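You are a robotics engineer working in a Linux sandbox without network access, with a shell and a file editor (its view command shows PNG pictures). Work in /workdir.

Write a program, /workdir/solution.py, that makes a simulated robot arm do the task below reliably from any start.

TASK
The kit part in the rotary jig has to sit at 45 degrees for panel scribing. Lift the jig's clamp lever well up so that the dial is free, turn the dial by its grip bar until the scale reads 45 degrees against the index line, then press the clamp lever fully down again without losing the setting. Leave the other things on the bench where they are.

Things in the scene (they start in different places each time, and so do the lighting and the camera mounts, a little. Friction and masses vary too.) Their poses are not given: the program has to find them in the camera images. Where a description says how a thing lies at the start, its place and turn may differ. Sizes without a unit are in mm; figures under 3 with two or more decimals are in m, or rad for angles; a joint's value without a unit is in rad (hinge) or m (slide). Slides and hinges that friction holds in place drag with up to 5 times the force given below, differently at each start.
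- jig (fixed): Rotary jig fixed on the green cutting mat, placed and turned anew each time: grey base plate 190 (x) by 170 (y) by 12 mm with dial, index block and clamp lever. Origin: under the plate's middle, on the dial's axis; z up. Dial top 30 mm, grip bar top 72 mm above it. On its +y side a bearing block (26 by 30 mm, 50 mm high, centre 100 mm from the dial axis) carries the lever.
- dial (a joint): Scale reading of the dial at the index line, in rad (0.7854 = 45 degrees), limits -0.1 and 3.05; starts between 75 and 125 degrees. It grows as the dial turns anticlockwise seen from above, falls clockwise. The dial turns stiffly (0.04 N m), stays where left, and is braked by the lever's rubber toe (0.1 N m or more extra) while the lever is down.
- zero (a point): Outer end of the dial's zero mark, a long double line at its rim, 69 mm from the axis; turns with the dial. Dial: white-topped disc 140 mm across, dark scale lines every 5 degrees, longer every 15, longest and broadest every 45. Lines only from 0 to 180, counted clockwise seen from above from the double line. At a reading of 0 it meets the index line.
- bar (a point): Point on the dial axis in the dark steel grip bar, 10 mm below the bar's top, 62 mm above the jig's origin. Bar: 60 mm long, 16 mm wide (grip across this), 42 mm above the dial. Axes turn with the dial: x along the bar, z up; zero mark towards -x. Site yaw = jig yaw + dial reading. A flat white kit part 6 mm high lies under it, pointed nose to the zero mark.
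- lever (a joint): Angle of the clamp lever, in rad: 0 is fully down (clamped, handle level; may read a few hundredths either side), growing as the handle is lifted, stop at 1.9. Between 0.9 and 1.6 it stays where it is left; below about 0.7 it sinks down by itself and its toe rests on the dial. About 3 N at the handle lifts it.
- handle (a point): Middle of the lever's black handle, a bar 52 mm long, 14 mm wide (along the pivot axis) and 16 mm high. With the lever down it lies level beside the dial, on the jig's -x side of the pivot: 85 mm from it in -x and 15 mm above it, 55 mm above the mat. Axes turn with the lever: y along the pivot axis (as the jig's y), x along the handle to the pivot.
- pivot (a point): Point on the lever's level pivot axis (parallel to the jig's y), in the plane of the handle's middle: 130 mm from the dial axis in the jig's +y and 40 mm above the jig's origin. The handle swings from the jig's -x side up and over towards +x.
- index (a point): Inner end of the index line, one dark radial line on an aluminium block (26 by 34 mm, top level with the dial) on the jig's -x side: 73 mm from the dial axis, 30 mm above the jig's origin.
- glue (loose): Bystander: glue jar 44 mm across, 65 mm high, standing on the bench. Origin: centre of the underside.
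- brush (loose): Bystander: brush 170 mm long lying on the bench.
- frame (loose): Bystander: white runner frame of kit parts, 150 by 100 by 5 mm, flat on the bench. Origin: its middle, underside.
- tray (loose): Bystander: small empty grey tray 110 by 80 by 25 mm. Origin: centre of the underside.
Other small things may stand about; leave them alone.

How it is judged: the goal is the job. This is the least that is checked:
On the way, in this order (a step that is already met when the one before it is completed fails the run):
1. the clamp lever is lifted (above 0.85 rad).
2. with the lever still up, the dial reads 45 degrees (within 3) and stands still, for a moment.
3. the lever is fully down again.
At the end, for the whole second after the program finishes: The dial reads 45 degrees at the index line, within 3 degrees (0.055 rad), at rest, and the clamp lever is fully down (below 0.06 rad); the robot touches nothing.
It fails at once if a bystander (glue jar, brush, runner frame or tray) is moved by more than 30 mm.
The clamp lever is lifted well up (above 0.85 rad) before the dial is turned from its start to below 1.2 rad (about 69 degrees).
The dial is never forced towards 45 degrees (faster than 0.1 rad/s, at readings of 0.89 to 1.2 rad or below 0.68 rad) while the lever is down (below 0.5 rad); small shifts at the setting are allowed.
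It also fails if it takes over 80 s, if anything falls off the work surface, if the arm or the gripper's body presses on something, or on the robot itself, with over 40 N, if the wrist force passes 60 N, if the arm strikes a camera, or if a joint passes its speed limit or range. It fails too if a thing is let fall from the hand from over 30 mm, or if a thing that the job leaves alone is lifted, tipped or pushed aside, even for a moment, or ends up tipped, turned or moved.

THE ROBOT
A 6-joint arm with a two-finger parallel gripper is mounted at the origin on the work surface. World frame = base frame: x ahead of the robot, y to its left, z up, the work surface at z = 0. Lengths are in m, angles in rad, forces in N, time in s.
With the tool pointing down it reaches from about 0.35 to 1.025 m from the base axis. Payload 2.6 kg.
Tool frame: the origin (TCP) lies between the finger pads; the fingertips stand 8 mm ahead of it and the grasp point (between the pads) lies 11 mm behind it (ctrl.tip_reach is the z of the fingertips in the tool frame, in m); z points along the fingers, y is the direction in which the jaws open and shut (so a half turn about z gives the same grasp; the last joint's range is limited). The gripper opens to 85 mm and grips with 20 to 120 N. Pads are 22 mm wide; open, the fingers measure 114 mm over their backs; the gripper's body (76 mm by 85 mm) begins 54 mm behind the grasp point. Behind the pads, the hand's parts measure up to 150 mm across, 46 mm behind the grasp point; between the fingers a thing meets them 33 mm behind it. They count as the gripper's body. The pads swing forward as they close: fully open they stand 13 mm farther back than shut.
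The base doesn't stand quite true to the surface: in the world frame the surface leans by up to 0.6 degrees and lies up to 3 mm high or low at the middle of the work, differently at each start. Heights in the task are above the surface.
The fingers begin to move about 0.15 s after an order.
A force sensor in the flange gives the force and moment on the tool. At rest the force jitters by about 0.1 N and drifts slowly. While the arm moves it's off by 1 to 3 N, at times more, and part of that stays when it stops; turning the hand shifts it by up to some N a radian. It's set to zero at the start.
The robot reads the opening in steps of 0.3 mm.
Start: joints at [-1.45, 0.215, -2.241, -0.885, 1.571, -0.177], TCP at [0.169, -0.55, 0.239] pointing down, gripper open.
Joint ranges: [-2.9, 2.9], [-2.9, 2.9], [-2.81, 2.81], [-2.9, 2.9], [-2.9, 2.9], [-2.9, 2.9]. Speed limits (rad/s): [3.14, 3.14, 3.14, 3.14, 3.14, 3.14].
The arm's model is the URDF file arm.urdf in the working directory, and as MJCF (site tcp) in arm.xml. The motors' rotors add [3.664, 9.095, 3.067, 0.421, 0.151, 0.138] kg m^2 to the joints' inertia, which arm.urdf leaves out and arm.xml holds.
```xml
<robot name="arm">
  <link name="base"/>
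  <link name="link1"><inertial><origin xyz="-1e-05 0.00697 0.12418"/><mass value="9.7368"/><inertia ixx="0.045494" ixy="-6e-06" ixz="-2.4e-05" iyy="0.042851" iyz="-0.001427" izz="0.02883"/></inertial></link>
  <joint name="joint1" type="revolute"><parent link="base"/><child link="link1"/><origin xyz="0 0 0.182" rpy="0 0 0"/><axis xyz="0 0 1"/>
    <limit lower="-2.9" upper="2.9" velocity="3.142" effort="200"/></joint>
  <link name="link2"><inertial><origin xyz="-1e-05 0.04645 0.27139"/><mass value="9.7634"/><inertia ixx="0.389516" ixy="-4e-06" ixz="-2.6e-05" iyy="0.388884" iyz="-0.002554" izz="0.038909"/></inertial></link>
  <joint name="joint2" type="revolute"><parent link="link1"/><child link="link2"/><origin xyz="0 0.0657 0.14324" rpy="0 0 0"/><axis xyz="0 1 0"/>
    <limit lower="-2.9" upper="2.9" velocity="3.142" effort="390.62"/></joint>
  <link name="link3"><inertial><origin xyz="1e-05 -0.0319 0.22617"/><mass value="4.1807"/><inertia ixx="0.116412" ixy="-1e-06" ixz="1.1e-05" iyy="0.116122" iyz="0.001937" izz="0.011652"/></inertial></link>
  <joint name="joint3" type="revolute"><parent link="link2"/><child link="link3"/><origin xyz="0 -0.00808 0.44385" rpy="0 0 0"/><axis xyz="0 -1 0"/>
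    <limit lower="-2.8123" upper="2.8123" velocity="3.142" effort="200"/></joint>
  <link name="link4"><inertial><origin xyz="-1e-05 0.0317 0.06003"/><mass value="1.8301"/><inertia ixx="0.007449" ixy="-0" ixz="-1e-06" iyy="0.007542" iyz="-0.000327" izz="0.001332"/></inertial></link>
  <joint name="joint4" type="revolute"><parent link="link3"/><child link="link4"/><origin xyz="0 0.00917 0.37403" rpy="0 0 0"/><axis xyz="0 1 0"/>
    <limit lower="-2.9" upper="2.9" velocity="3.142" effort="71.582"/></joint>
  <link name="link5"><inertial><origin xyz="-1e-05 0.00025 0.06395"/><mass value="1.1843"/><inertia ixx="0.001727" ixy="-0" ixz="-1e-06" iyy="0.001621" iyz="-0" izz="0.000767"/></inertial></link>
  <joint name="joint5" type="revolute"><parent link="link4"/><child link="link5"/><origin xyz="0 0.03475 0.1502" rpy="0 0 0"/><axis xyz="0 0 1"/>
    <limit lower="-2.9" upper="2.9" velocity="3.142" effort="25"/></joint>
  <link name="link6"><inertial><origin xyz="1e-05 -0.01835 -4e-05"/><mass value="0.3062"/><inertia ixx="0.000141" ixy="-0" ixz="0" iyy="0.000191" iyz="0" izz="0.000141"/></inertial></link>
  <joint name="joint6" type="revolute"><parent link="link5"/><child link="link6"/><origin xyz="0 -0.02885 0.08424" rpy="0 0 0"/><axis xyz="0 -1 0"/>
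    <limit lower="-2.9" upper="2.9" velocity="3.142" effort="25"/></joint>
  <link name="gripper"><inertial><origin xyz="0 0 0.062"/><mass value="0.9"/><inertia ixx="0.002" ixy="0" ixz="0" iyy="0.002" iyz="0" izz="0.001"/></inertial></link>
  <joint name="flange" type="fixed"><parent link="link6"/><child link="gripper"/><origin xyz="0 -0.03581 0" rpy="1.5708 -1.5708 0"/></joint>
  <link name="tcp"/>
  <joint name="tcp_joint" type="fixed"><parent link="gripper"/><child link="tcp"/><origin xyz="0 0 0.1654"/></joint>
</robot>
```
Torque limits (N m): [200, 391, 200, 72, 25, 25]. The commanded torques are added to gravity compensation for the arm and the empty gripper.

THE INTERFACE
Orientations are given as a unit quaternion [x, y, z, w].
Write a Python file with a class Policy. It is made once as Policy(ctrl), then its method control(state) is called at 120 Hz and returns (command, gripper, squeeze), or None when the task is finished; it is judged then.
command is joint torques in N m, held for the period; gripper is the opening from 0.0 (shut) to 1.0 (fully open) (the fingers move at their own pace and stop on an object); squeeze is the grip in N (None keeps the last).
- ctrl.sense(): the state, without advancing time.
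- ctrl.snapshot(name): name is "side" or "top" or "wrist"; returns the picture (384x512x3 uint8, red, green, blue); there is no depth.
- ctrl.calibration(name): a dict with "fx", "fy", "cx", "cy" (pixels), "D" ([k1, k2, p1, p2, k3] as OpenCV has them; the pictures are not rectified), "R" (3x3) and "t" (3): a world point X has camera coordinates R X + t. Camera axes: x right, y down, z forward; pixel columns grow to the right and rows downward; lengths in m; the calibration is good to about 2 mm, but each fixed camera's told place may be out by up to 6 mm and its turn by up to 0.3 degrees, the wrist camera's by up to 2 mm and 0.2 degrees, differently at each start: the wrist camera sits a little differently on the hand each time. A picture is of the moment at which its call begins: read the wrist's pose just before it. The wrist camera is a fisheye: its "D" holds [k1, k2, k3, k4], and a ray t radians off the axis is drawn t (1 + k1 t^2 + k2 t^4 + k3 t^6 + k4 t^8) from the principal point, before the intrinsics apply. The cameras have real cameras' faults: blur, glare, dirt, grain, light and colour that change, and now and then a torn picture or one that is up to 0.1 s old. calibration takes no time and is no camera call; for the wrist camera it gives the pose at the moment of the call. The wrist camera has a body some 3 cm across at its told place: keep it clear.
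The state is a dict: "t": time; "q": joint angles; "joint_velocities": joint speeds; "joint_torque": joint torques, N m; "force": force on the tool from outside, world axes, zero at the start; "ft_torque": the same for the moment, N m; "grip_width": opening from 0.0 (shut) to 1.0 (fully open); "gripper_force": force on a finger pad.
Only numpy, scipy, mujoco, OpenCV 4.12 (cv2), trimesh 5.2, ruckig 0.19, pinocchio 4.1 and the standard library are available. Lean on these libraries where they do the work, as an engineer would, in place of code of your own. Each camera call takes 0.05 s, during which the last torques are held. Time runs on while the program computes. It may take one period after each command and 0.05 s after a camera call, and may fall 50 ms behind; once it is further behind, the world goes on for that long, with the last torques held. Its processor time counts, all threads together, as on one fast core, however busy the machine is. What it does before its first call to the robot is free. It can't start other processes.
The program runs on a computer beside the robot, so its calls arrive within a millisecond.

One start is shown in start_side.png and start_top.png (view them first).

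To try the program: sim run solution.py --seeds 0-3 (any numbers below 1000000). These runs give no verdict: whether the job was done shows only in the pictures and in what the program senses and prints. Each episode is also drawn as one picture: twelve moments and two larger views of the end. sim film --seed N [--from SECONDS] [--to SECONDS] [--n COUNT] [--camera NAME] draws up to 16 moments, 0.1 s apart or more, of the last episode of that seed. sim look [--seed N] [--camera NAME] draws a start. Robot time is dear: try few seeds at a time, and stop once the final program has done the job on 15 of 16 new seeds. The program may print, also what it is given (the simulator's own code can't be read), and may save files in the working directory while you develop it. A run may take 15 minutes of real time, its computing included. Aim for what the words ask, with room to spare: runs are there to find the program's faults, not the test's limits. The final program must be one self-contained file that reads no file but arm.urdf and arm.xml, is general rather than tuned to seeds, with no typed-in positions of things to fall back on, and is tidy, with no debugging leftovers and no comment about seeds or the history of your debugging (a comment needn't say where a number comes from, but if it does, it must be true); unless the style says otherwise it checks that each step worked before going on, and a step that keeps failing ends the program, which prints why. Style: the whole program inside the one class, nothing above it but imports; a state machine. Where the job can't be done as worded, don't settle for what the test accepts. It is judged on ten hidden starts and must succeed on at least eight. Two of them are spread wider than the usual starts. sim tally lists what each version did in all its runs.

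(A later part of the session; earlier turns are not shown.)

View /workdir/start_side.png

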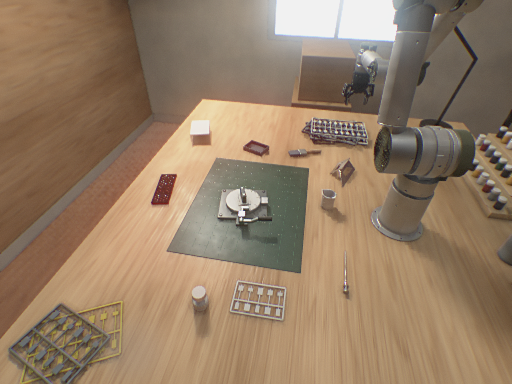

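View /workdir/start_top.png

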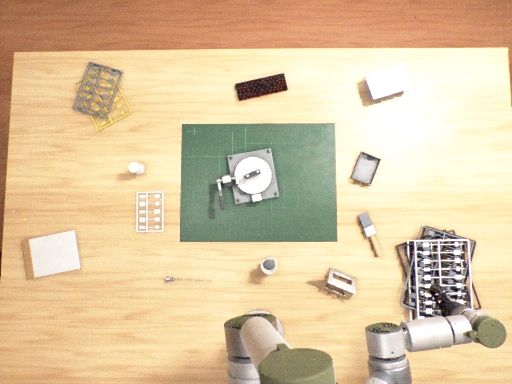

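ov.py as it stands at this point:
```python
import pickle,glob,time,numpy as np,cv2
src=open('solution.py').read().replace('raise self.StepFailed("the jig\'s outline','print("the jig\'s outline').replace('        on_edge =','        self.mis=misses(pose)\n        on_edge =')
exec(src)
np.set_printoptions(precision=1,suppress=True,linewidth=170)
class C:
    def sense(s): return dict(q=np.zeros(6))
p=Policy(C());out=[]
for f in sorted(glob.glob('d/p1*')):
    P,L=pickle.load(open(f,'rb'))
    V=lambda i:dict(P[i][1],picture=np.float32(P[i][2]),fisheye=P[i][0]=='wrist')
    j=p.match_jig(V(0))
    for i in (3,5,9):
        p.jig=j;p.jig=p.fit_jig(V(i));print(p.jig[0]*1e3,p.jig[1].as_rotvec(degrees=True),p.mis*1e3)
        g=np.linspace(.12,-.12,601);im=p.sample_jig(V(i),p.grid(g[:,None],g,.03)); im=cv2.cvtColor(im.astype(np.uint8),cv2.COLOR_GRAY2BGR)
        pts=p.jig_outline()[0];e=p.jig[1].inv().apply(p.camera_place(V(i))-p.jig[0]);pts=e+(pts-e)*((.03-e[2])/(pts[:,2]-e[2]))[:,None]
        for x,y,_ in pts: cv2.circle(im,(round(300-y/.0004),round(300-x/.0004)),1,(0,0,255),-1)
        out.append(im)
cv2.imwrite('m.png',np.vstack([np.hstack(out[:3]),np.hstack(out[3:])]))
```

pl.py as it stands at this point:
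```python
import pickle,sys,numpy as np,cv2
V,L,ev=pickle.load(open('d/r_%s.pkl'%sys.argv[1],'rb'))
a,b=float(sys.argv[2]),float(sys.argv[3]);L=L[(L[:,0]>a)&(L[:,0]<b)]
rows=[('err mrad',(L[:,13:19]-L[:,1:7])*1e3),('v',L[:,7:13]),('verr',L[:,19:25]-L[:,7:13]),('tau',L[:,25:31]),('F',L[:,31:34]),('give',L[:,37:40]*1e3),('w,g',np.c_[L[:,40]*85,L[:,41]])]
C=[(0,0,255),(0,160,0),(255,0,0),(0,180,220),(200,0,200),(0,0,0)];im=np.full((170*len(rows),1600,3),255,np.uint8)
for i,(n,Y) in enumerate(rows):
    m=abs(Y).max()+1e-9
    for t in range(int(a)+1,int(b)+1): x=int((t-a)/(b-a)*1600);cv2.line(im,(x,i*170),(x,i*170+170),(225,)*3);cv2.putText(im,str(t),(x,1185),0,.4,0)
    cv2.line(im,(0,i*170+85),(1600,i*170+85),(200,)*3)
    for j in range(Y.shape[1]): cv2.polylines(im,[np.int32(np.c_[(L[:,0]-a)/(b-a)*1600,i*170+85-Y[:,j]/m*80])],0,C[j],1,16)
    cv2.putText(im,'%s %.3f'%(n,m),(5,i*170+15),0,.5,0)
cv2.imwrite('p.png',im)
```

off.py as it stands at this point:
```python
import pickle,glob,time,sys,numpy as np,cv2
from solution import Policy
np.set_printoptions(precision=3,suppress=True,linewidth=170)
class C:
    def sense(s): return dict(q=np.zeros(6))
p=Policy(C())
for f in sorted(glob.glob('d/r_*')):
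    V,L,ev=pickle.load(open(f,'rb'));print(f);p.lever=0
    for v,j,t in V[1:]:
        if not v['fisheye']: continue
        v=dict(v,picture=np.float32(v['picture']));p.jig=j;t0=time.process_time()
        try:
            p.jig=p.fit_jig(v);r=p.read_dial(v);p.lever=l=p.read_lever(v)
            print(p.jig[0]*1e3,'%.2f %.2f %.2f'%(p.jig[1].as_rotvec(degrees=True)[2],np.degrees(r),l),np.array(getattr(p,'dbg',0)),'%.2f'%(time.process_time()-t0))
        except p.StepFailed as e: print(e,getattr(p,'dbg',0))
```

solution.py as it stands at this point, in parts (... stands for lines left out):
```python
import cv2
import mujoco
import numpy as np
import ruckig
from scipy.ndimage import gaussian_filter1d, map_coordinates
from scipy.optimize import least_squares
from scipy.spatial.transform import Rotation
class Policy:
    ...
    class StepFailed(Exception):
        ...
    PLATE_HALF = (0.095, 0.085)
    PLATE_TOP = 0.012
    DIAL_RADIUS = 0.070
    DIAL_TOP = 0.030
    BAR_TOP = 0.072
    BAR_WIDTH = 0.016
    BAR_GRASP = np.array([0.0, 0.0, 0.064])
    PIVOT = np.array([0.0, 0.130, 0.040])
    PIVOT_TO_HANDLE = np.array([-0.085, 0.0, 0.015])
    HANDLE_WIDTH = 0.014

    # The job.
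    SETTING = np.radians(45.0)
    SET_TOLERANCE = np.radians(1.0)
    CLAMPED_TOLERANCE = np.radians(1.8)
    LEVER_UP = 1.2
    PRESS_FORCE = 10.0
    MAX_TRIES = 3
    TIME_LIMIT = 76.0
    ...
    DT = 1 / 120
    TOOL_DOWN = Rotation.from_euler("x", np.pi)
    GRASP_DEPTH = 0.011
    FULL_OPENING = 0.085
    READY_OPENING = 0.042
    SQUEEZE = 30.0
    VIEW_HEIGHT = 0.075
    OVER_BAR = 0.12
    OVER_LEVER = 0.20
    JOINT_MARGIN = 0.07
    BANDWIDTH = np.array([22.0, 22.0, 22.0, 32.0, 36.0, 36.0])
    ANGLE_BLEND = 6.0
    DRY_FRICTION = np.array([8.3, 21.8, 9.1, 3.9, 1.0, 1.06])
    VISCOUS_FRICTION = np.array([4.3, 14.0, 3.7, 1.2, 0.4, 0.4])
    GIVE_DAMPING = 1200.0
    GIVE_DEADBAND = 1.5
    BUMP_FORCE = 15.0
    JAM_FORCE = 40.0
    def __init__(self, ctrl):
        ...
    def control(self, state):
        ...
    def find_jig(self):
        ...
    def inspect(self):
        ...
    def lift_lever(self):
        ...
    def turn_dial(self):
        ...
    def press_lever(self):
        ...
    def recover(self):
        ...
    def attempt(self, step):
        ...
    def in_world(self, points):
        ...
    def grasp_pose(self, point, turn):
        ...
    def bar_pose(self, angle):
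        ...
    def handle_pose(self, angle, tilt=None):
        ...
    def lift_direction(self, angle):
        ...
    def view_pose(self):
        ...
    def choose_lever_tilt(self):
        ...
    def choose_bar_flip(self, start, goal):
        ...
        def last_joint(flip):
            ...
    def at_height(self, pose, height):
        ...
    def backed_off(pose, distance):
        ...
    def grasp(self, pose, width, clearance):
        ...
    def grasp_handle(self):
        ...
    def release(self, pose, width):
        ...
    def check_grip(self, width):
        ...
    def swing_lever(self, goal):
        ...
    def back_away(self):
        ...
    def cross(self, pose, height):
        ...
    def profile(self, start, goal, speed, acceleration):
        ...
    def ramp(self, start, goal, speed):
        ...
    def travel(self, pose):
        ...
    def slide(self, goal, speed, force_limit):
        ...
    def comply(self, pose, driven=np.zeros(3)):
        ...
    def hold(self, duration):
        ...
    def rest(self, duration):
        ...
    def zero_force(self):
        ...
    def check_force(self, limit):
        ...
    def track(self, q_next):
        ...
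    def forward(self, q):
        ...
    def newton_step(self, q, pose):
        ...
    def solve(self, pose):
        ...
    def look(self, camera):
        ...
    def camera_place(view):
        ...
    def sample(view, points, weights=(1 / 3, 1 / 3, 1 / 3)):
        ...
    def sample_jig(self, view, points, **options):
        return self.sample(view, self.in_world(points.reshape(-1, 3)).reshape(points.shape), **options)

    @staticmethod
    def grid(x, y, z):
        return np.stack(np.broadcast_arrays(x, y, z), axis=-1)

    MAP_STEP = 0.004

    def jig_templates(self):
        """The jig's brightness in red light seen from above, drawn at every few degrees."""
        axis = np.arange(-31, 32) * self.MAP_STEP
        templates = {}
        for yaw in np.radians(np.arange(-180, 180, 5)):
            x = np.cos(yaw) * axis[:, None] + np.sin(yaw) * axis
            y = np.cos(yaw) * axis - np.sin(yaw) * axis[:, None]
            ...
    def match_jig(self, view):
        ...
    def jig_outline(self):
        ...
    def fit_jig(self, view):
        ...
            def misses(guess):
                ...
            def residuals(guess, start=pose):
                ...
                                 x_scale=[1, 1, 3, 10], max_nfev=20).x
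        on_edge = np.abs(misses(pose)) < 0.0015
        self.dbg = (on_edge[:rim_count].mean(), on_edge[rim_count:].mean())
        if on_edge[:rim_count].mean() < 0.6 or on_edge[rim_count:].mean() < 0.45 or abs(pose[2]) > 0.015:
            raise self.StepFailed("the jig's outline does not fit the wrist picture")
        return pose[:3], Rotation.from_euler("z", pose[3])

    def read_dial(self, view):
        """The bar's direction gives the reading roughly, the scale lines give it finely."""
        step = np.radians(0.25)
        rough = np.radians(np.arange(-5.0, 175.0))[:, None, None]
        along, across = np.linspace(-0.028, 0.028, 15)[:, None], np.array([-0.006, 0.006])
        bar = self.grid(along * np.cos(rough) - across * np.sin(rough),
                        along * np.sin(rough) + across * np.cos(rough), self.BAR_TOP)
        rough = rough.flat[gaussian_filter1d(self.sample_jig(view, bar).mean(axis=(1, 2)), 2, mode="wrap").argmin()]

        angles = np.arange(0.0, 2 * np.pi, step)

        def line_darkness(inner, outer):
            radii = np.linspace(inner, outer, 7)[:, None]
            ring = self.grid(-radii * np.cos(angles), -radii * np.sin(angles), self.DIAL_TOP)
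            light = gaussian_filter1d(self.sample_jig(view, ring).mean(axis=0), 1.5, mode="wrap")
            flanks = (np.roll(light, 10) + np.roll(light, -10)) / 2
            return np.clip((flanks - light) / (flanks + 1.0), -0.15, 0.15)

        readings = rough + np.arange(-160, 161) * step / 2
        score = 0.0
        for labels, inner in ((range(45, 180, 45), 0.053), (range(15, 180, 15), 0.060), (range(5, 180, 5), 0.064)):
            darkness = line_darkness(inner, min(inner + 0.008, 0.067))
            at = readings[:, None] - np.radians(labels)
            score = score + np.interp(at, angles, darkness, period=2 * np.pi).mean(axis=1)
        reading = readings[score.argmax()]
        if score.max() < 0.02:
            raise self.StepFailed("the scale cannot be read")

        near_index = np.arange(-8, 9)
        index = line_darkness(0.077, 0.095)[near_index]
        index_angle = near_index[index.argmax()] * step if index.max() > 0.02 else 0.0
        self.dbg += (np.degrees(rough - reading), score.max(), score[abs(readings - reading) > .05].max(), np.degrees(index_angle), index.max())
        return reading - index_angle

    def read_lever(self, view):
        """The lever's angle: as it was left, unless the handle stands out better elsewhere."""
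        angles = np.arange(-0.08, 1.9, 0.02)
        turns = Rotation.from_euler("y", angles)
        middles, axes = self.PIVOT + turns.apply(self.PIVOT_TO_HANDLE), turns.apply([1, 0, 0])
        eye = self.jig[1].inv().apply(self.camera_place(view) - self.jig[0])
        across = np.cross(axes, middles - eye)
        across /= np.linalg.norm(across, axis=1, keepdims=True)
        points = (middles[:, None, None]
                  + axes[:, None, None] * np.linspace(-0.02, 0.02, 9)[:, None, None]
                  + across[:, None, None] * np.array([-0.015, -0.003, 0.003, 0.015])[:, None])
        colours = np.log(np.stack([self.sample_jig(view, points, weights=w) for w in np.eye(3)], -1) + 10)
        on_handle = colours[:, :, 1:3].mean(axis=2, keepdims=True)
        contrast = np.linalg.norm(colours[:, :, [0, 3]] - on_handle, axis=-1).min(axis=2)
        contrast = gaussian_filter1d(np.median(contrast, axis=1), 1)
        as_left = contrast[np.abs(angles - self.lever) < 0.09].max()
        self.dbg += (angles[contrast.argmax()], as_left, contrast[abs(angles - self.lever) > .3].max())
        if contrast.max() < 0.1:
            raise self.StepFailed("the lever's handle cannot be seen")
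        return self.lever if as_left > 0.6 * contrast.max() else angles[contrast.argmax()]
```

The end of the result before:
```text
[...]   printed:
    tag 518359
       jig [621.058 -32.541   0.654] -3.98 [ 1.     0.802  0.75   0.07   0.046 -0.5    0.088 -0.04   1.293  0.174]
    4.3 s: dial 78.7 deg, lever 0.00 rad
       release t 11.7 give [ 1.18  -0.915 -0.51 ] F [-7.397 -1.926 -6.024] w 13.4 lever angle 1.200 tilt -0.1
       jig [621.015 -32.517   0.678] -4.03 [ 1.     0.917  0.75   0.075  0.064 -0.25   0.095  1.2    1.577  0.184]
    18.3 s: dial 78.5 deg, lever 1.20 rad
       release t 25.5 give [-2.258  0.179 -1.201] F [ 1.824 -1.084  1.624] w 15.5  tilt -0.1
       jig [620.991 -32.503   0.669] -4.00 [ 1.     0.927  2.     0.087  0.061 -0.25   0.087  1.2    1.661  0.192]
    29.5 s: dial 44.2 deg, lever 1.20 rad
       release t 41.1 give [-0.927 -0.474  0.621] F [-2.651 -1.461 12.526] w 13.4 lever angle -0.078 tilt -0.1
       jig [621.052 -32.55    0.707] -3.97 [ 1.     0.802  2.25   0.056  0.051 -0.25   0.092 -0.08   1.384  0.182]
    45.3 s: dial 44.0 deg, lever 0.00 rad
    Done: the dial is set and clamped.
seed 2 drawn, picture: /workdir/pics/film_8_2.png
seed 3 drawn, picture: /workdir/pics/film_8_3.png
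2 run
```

```bash
cd /workdir; cat > ov.py <<'E'
import pickle,glob,sys,numpy as np,cv2
from solution import Policy
class C:
    def sense(s): return dict(q=np.zeros(6))
p=Policy(C());out=[];pol=[]
for a in sys.argv[1:]:
    tag,i=a.split(':');V,L,ev=pickle.load(open(f'd/r_{tag}.pkl','rb'));v,j,t=V[int(i)];v=dict(v,picture=np.float32(v['picture']));p.jig=j;p.jig=p.fit_jig(v)
    g=np.linspace(.105,-.105,526);im=p.sample_jig(v,p.grid(g[:,None],g,.03));im=cv2.cvtColor(cv2.normalize(im,None,0,255,32).astype(np.uint8),cv2.COLOR_GRAY2BGR)
    cv2.circle(im,(262,262),175,(0,0,255),1);out.append(im)
    a=np.radians(np.arange(-160,103,.1666))[:1578];r=np.arange(.045,.1,.0004)[:,None];im=p.sample_jig(v,p.grid(-r*np.cos(a),-r*np.sin(a),.03));lo,hi=np.percentile(im[:58],[10,99])
    im=cv2.cvtColor(np.clip((im-lo+20)/(hi-lo+20)*255,0,255).astype(np.uint8),cv2.COLOR_GRAY2BGR)
    for k in range(-135,100,15): x=round((k+160)/.1666);cv2.line(im,(x,0),(x,14),(0,0,255));cv2.line(im,(x,62),(x,72),(0,0,255))
    pol.append(im)
cv2.imwrite('m.png',np.vstack([np.hstack(out[:3])]+pol))
E
python ov.py 005646:4 005646:5 518359:4 518359:3 518359:1 005646:1; python pl.py 005646 22 53
```

View /workdir/m.png

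View /workdir/p.png

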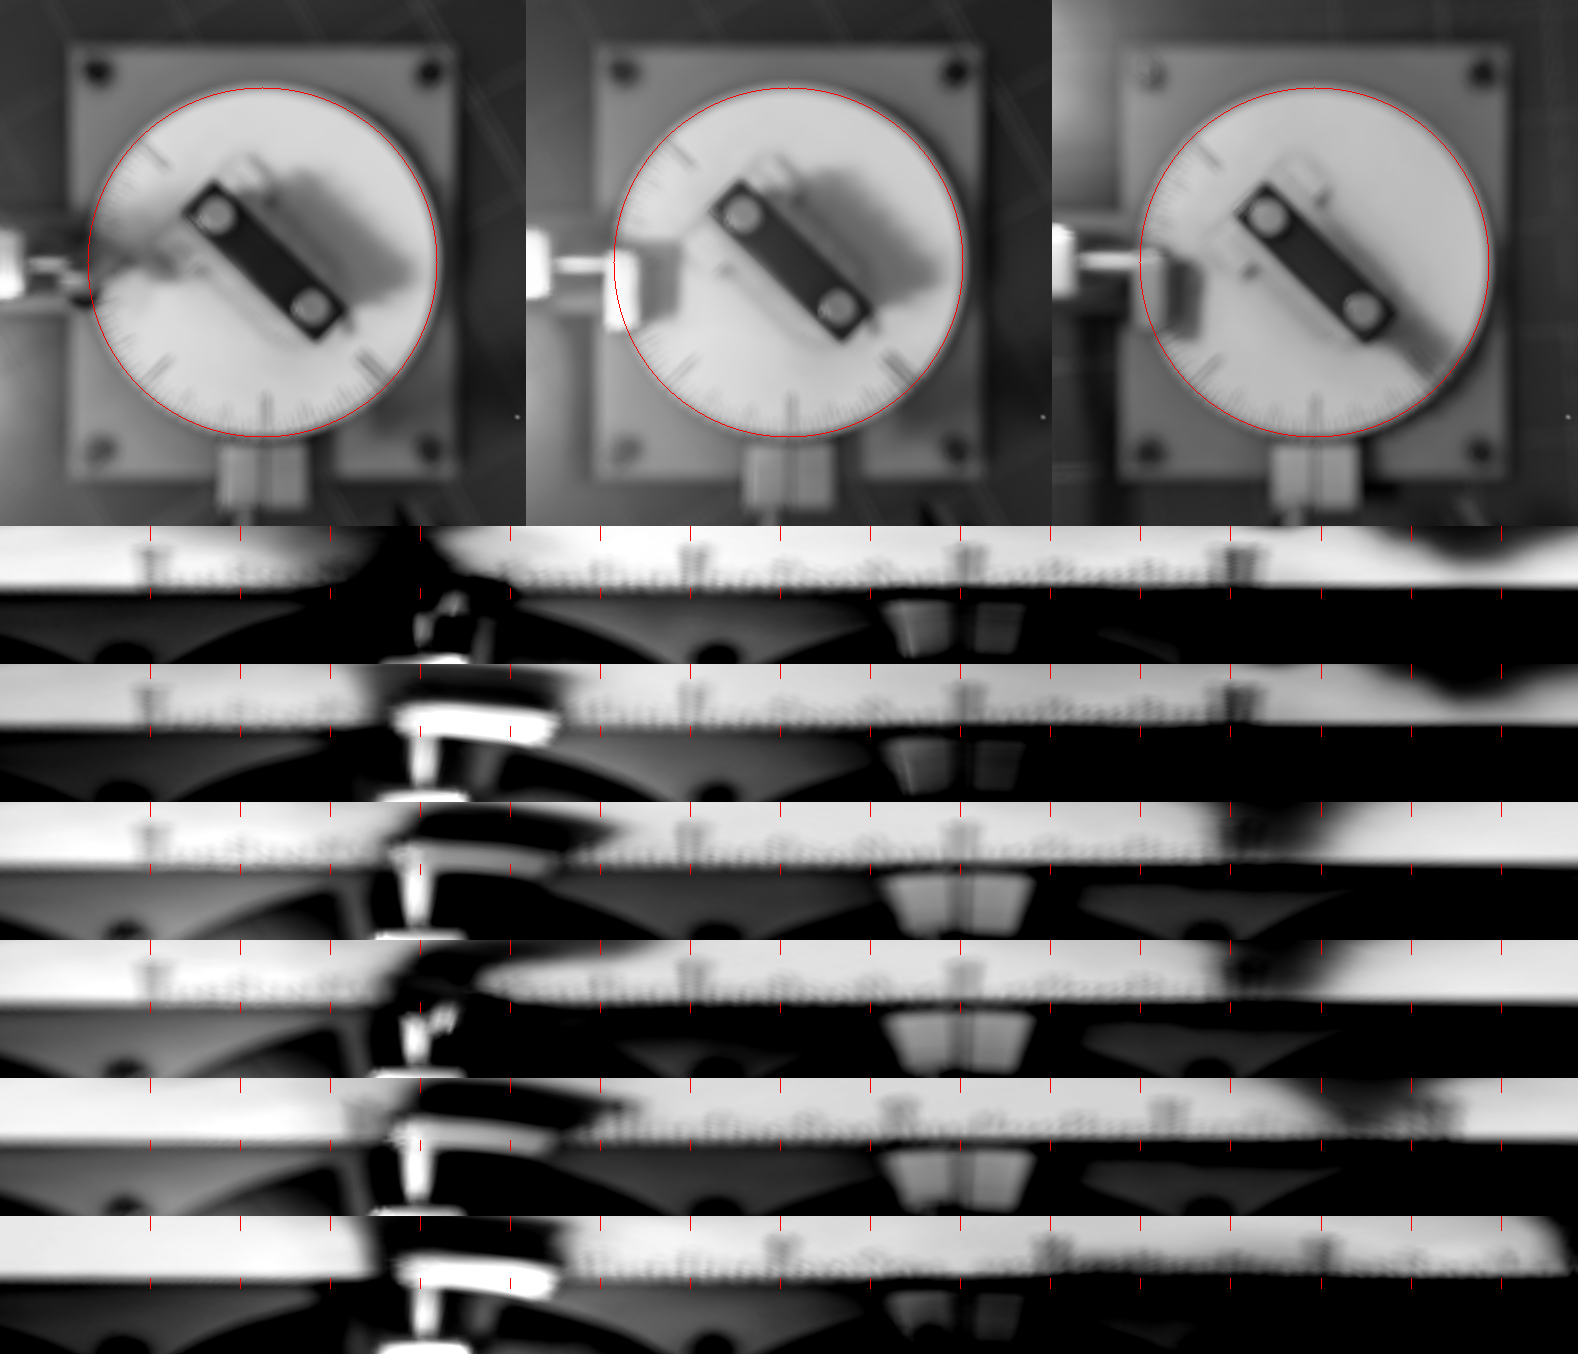

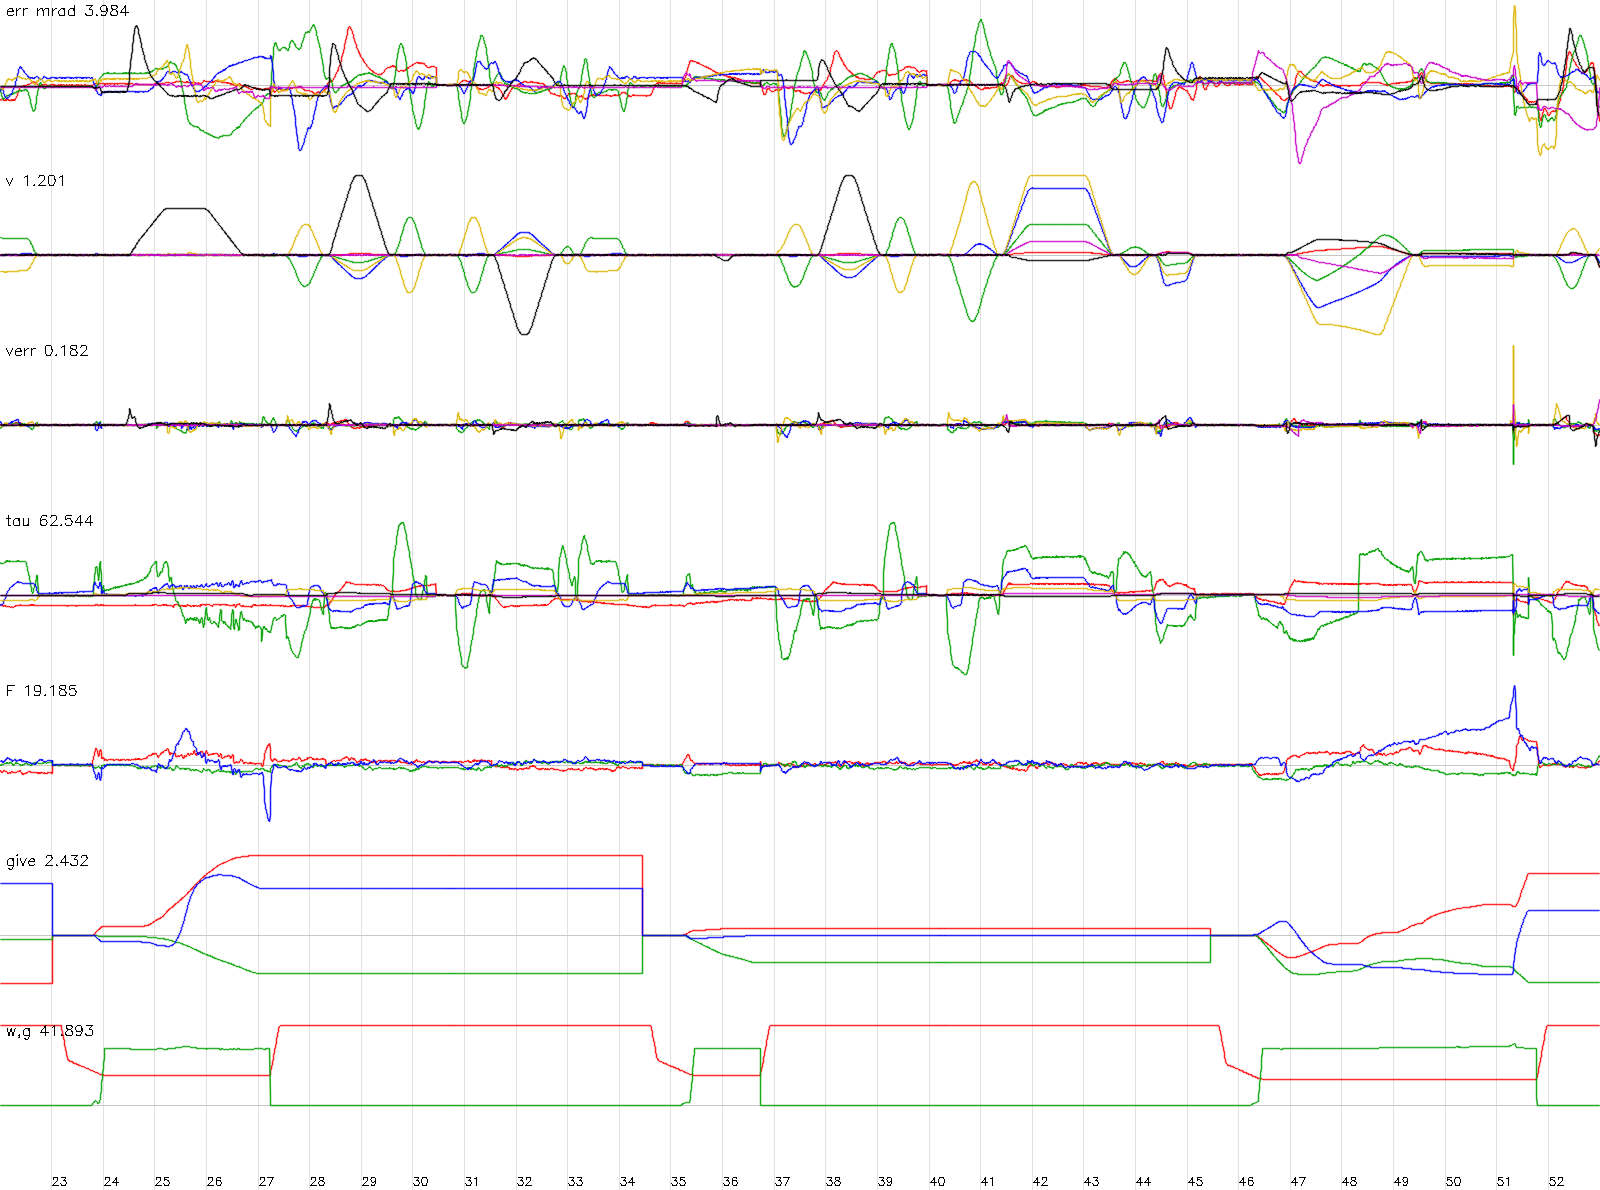

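```bash
cd /workdir; python - <<'E'
exec(open('ed.py').read())
between("    def read_dial","    def read_lever",'''    def bar_direction(self, view):
        """The reading at which the bar's top shows darkest against the dial beside it."""
        angles = np.radians(np.arange(-5.0, 175.0, 0.5))[:, None, None]
        along, across = np.linspace(-0.028, 0.028, 15)[:, None], np.array([-0.01, -0.006, 0.006, 0.01])
        points = self.grid(along * np.cos(angles) - across * np.sin(angles),
                           along * np.sin(angles) + across * np.cos(angles), self.BAR_TOP)
        darkness = np.log(self.sample_jig(view, points) + 10).mean(axis=1) @ [1, -2, -2, 1]
        return angles.flat[gaussian_filter1d(darkness, 2, mode="wrap").argmax()]

    def radial_lines(self, view, inner, outer, width):
        """How much of a dark radial line shows at each of RING's angles from the jig's -x."""
        radii = np.linspace(inner, outer, 9)[:, None]
        ring = self.grid(-radii * np.cos(self.RING), -radii * np.sin(self.RING), self.DIAL_TOP)
        shift = round(width / inner / (self.RING[1] - self.RING[0]))
        light = np.log(self.sample_jig(view, ring).mean(axis=0) + 10)
        light = gaussian_filter1d(light, shift / 4, mode="wrap")
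        left, right = np.roll(light, shift), np.roll(light, -shift)
        return (left + right) / 2 - light - 0.25 * np.abs(left - right)

    def read_dial(self, view):
        """The bar gives the reading roughly, the long scale lines against the index finely."""
        rough = self.bar_direction(view)
        readings = rough + np.radians(np.arange(-15, 15, 0.1))
        lines = 0.06 * np.tanh(self.radial_lines(view, 0.054, 0.063, 0.005).clip(0) / 0.06)
        lines[(self.RING > self.TOE_SECTOR[0]) & (self.RING < self.TOE_SECTOR[1])] = 0.0
        places = readings[:, None] - np.radians([0, 45, 90, 135, 180])
        each = np.interp(places, self.RING, lines, period=2 * np.pi)
        best = each.sum(axis=1).argmax()
        self.dbg += (np.degrees(rough - readings[best]), *each[best], each.sum(1)[abs(readings - readings[best]) > .07].max() / each[best].sum())
        if (each[best] > 0.01).sum() < 2:
            raise self.StepFailed("the scale cannot be read")

        near = np.abs(self.RING) < np.radians(1.6)
        index = self.radial_lines(view, 0.077, 0.095, 0.005)[near]
        # Glare can wash the index line out; it then lies where the plate's outline puts it.
        index_angle = self.RING[near][index.argmax()] if index.max() > 0.03 else 0.0
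        self.dbg += (np.degrees(index_angle), index.max())
        return readings[best] - index_angle

''')
rep("    MAP_STEP = 0.004\n\n","")
rep("    # The job.\n","""    TOE_SECTOR = np.radians([-105.0, -62.0])  # hides the scale; measured from the index line

    # Vision.
    MAP_STEP = 0.004
    RING = np.radians(np.arange(-180.0, 180.0, 0.2))

    # The job.
""")
rep("0.014\n\n    TOE","0.014\n    TOE")
save()
E
python off.py; python -c "
import pickle,numpy as np
V,L,ev=pickle.load(open('d/r_005646.pkl','rb'));f=np.linalg.norm(L[:,31:34],axis=1);print(L[f.argmax(),0],f.max())";python pl.py 005646 70 77; cp p.png p2.png; python pl.py 518359 33 43; python -c "
import cv2,numpy as np;cv2.imwrite('p.png',cv2.resize(np.hstack([cv2.imread('p.png'),cv2.imread('p2.png')]),None,fx=.6,fy=.9,interpolation=3))"
```

View /workdir/p.png

```text
d/r_005646.pkl
[561.817 -25.773   0.694] -29.80 104.80 0.00 [ 0.957  0.969  0.1    0.06   0.054  0.053  0.052  0.     0.183  0.6    0.047 -0.02   0.571  0.123] 0.04
[561.822 -25.597   0.618] -29.88 105.40 1.20 [ 1.     0.958 -0.6    0.06   0.052  0.053  0.052  0.     0.254  0.2    0.069  1.2    0.022  1.348] 0.03
[561.787 -25.701   0.829] -29.87 44.60 1.20 [1.    0.969 0.7   0.059 0.056 0.054 0.    0.054 0.19  0.2   0.08  1.18  0.705 0.203] 0.03
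[561.782 -25.752   0.935] -29.83 45.60 1.20 [1.    0.969 0.7   0.059 0.056 0.054 0.    0.054 0.185 0.2   0.088 1.2   0.707 0.19 ] 0.03
[561.786 -25.695   0.684] -29.88 45.40 -0.08 [ 1.     0.948  0.9    0.059  0.053  0.045  0.     0.051  0.21   0.2    0.068 -0.08   0.112  0.653] 0.03
[561.795 -25.702   0.872] -29.79 45.20 1.14 [1.    0.958 1.1   0.059 0.056 0.053 0.    0.054 0.174 0.2   0.079 1.14  0.057 0.796] 0.03
d/r_518359.pkl
[621.058 -32.541   0.654] -3.98 79.40 0.00 [ 1.     0.802  0.7    0.009  0.053  0.055  0.     0.     0.868 -0.6    0.105 -0.04   1.293  0.174] 0.04
[621.015 -32.517   0.678] -4.03 79.80 1.20 [ 1.     0.917 -0.3    0.     0.056  0.057  0.051  0.     0.635 -0.     0.111  1.2    0.09   1.577] 0.03
[620.991 -32.503   0.669] -4.00 46.40 1.20 [ 1.     0.927 -0.4    0.053  0.055  0.056  0.     0.055  0.259 -0.     0.098  1.2    1.661  0.192] 0.03
[621.052 -32.55    0.707] -3.97 46.20 -0.08 [ 1.     0.802 -0.5    0.051  0.054  0.053  0.     0.056  0.264 -0.2    0.106 -0.08   0.127  1.384] 0.03
51.35 19.353166821572252
```

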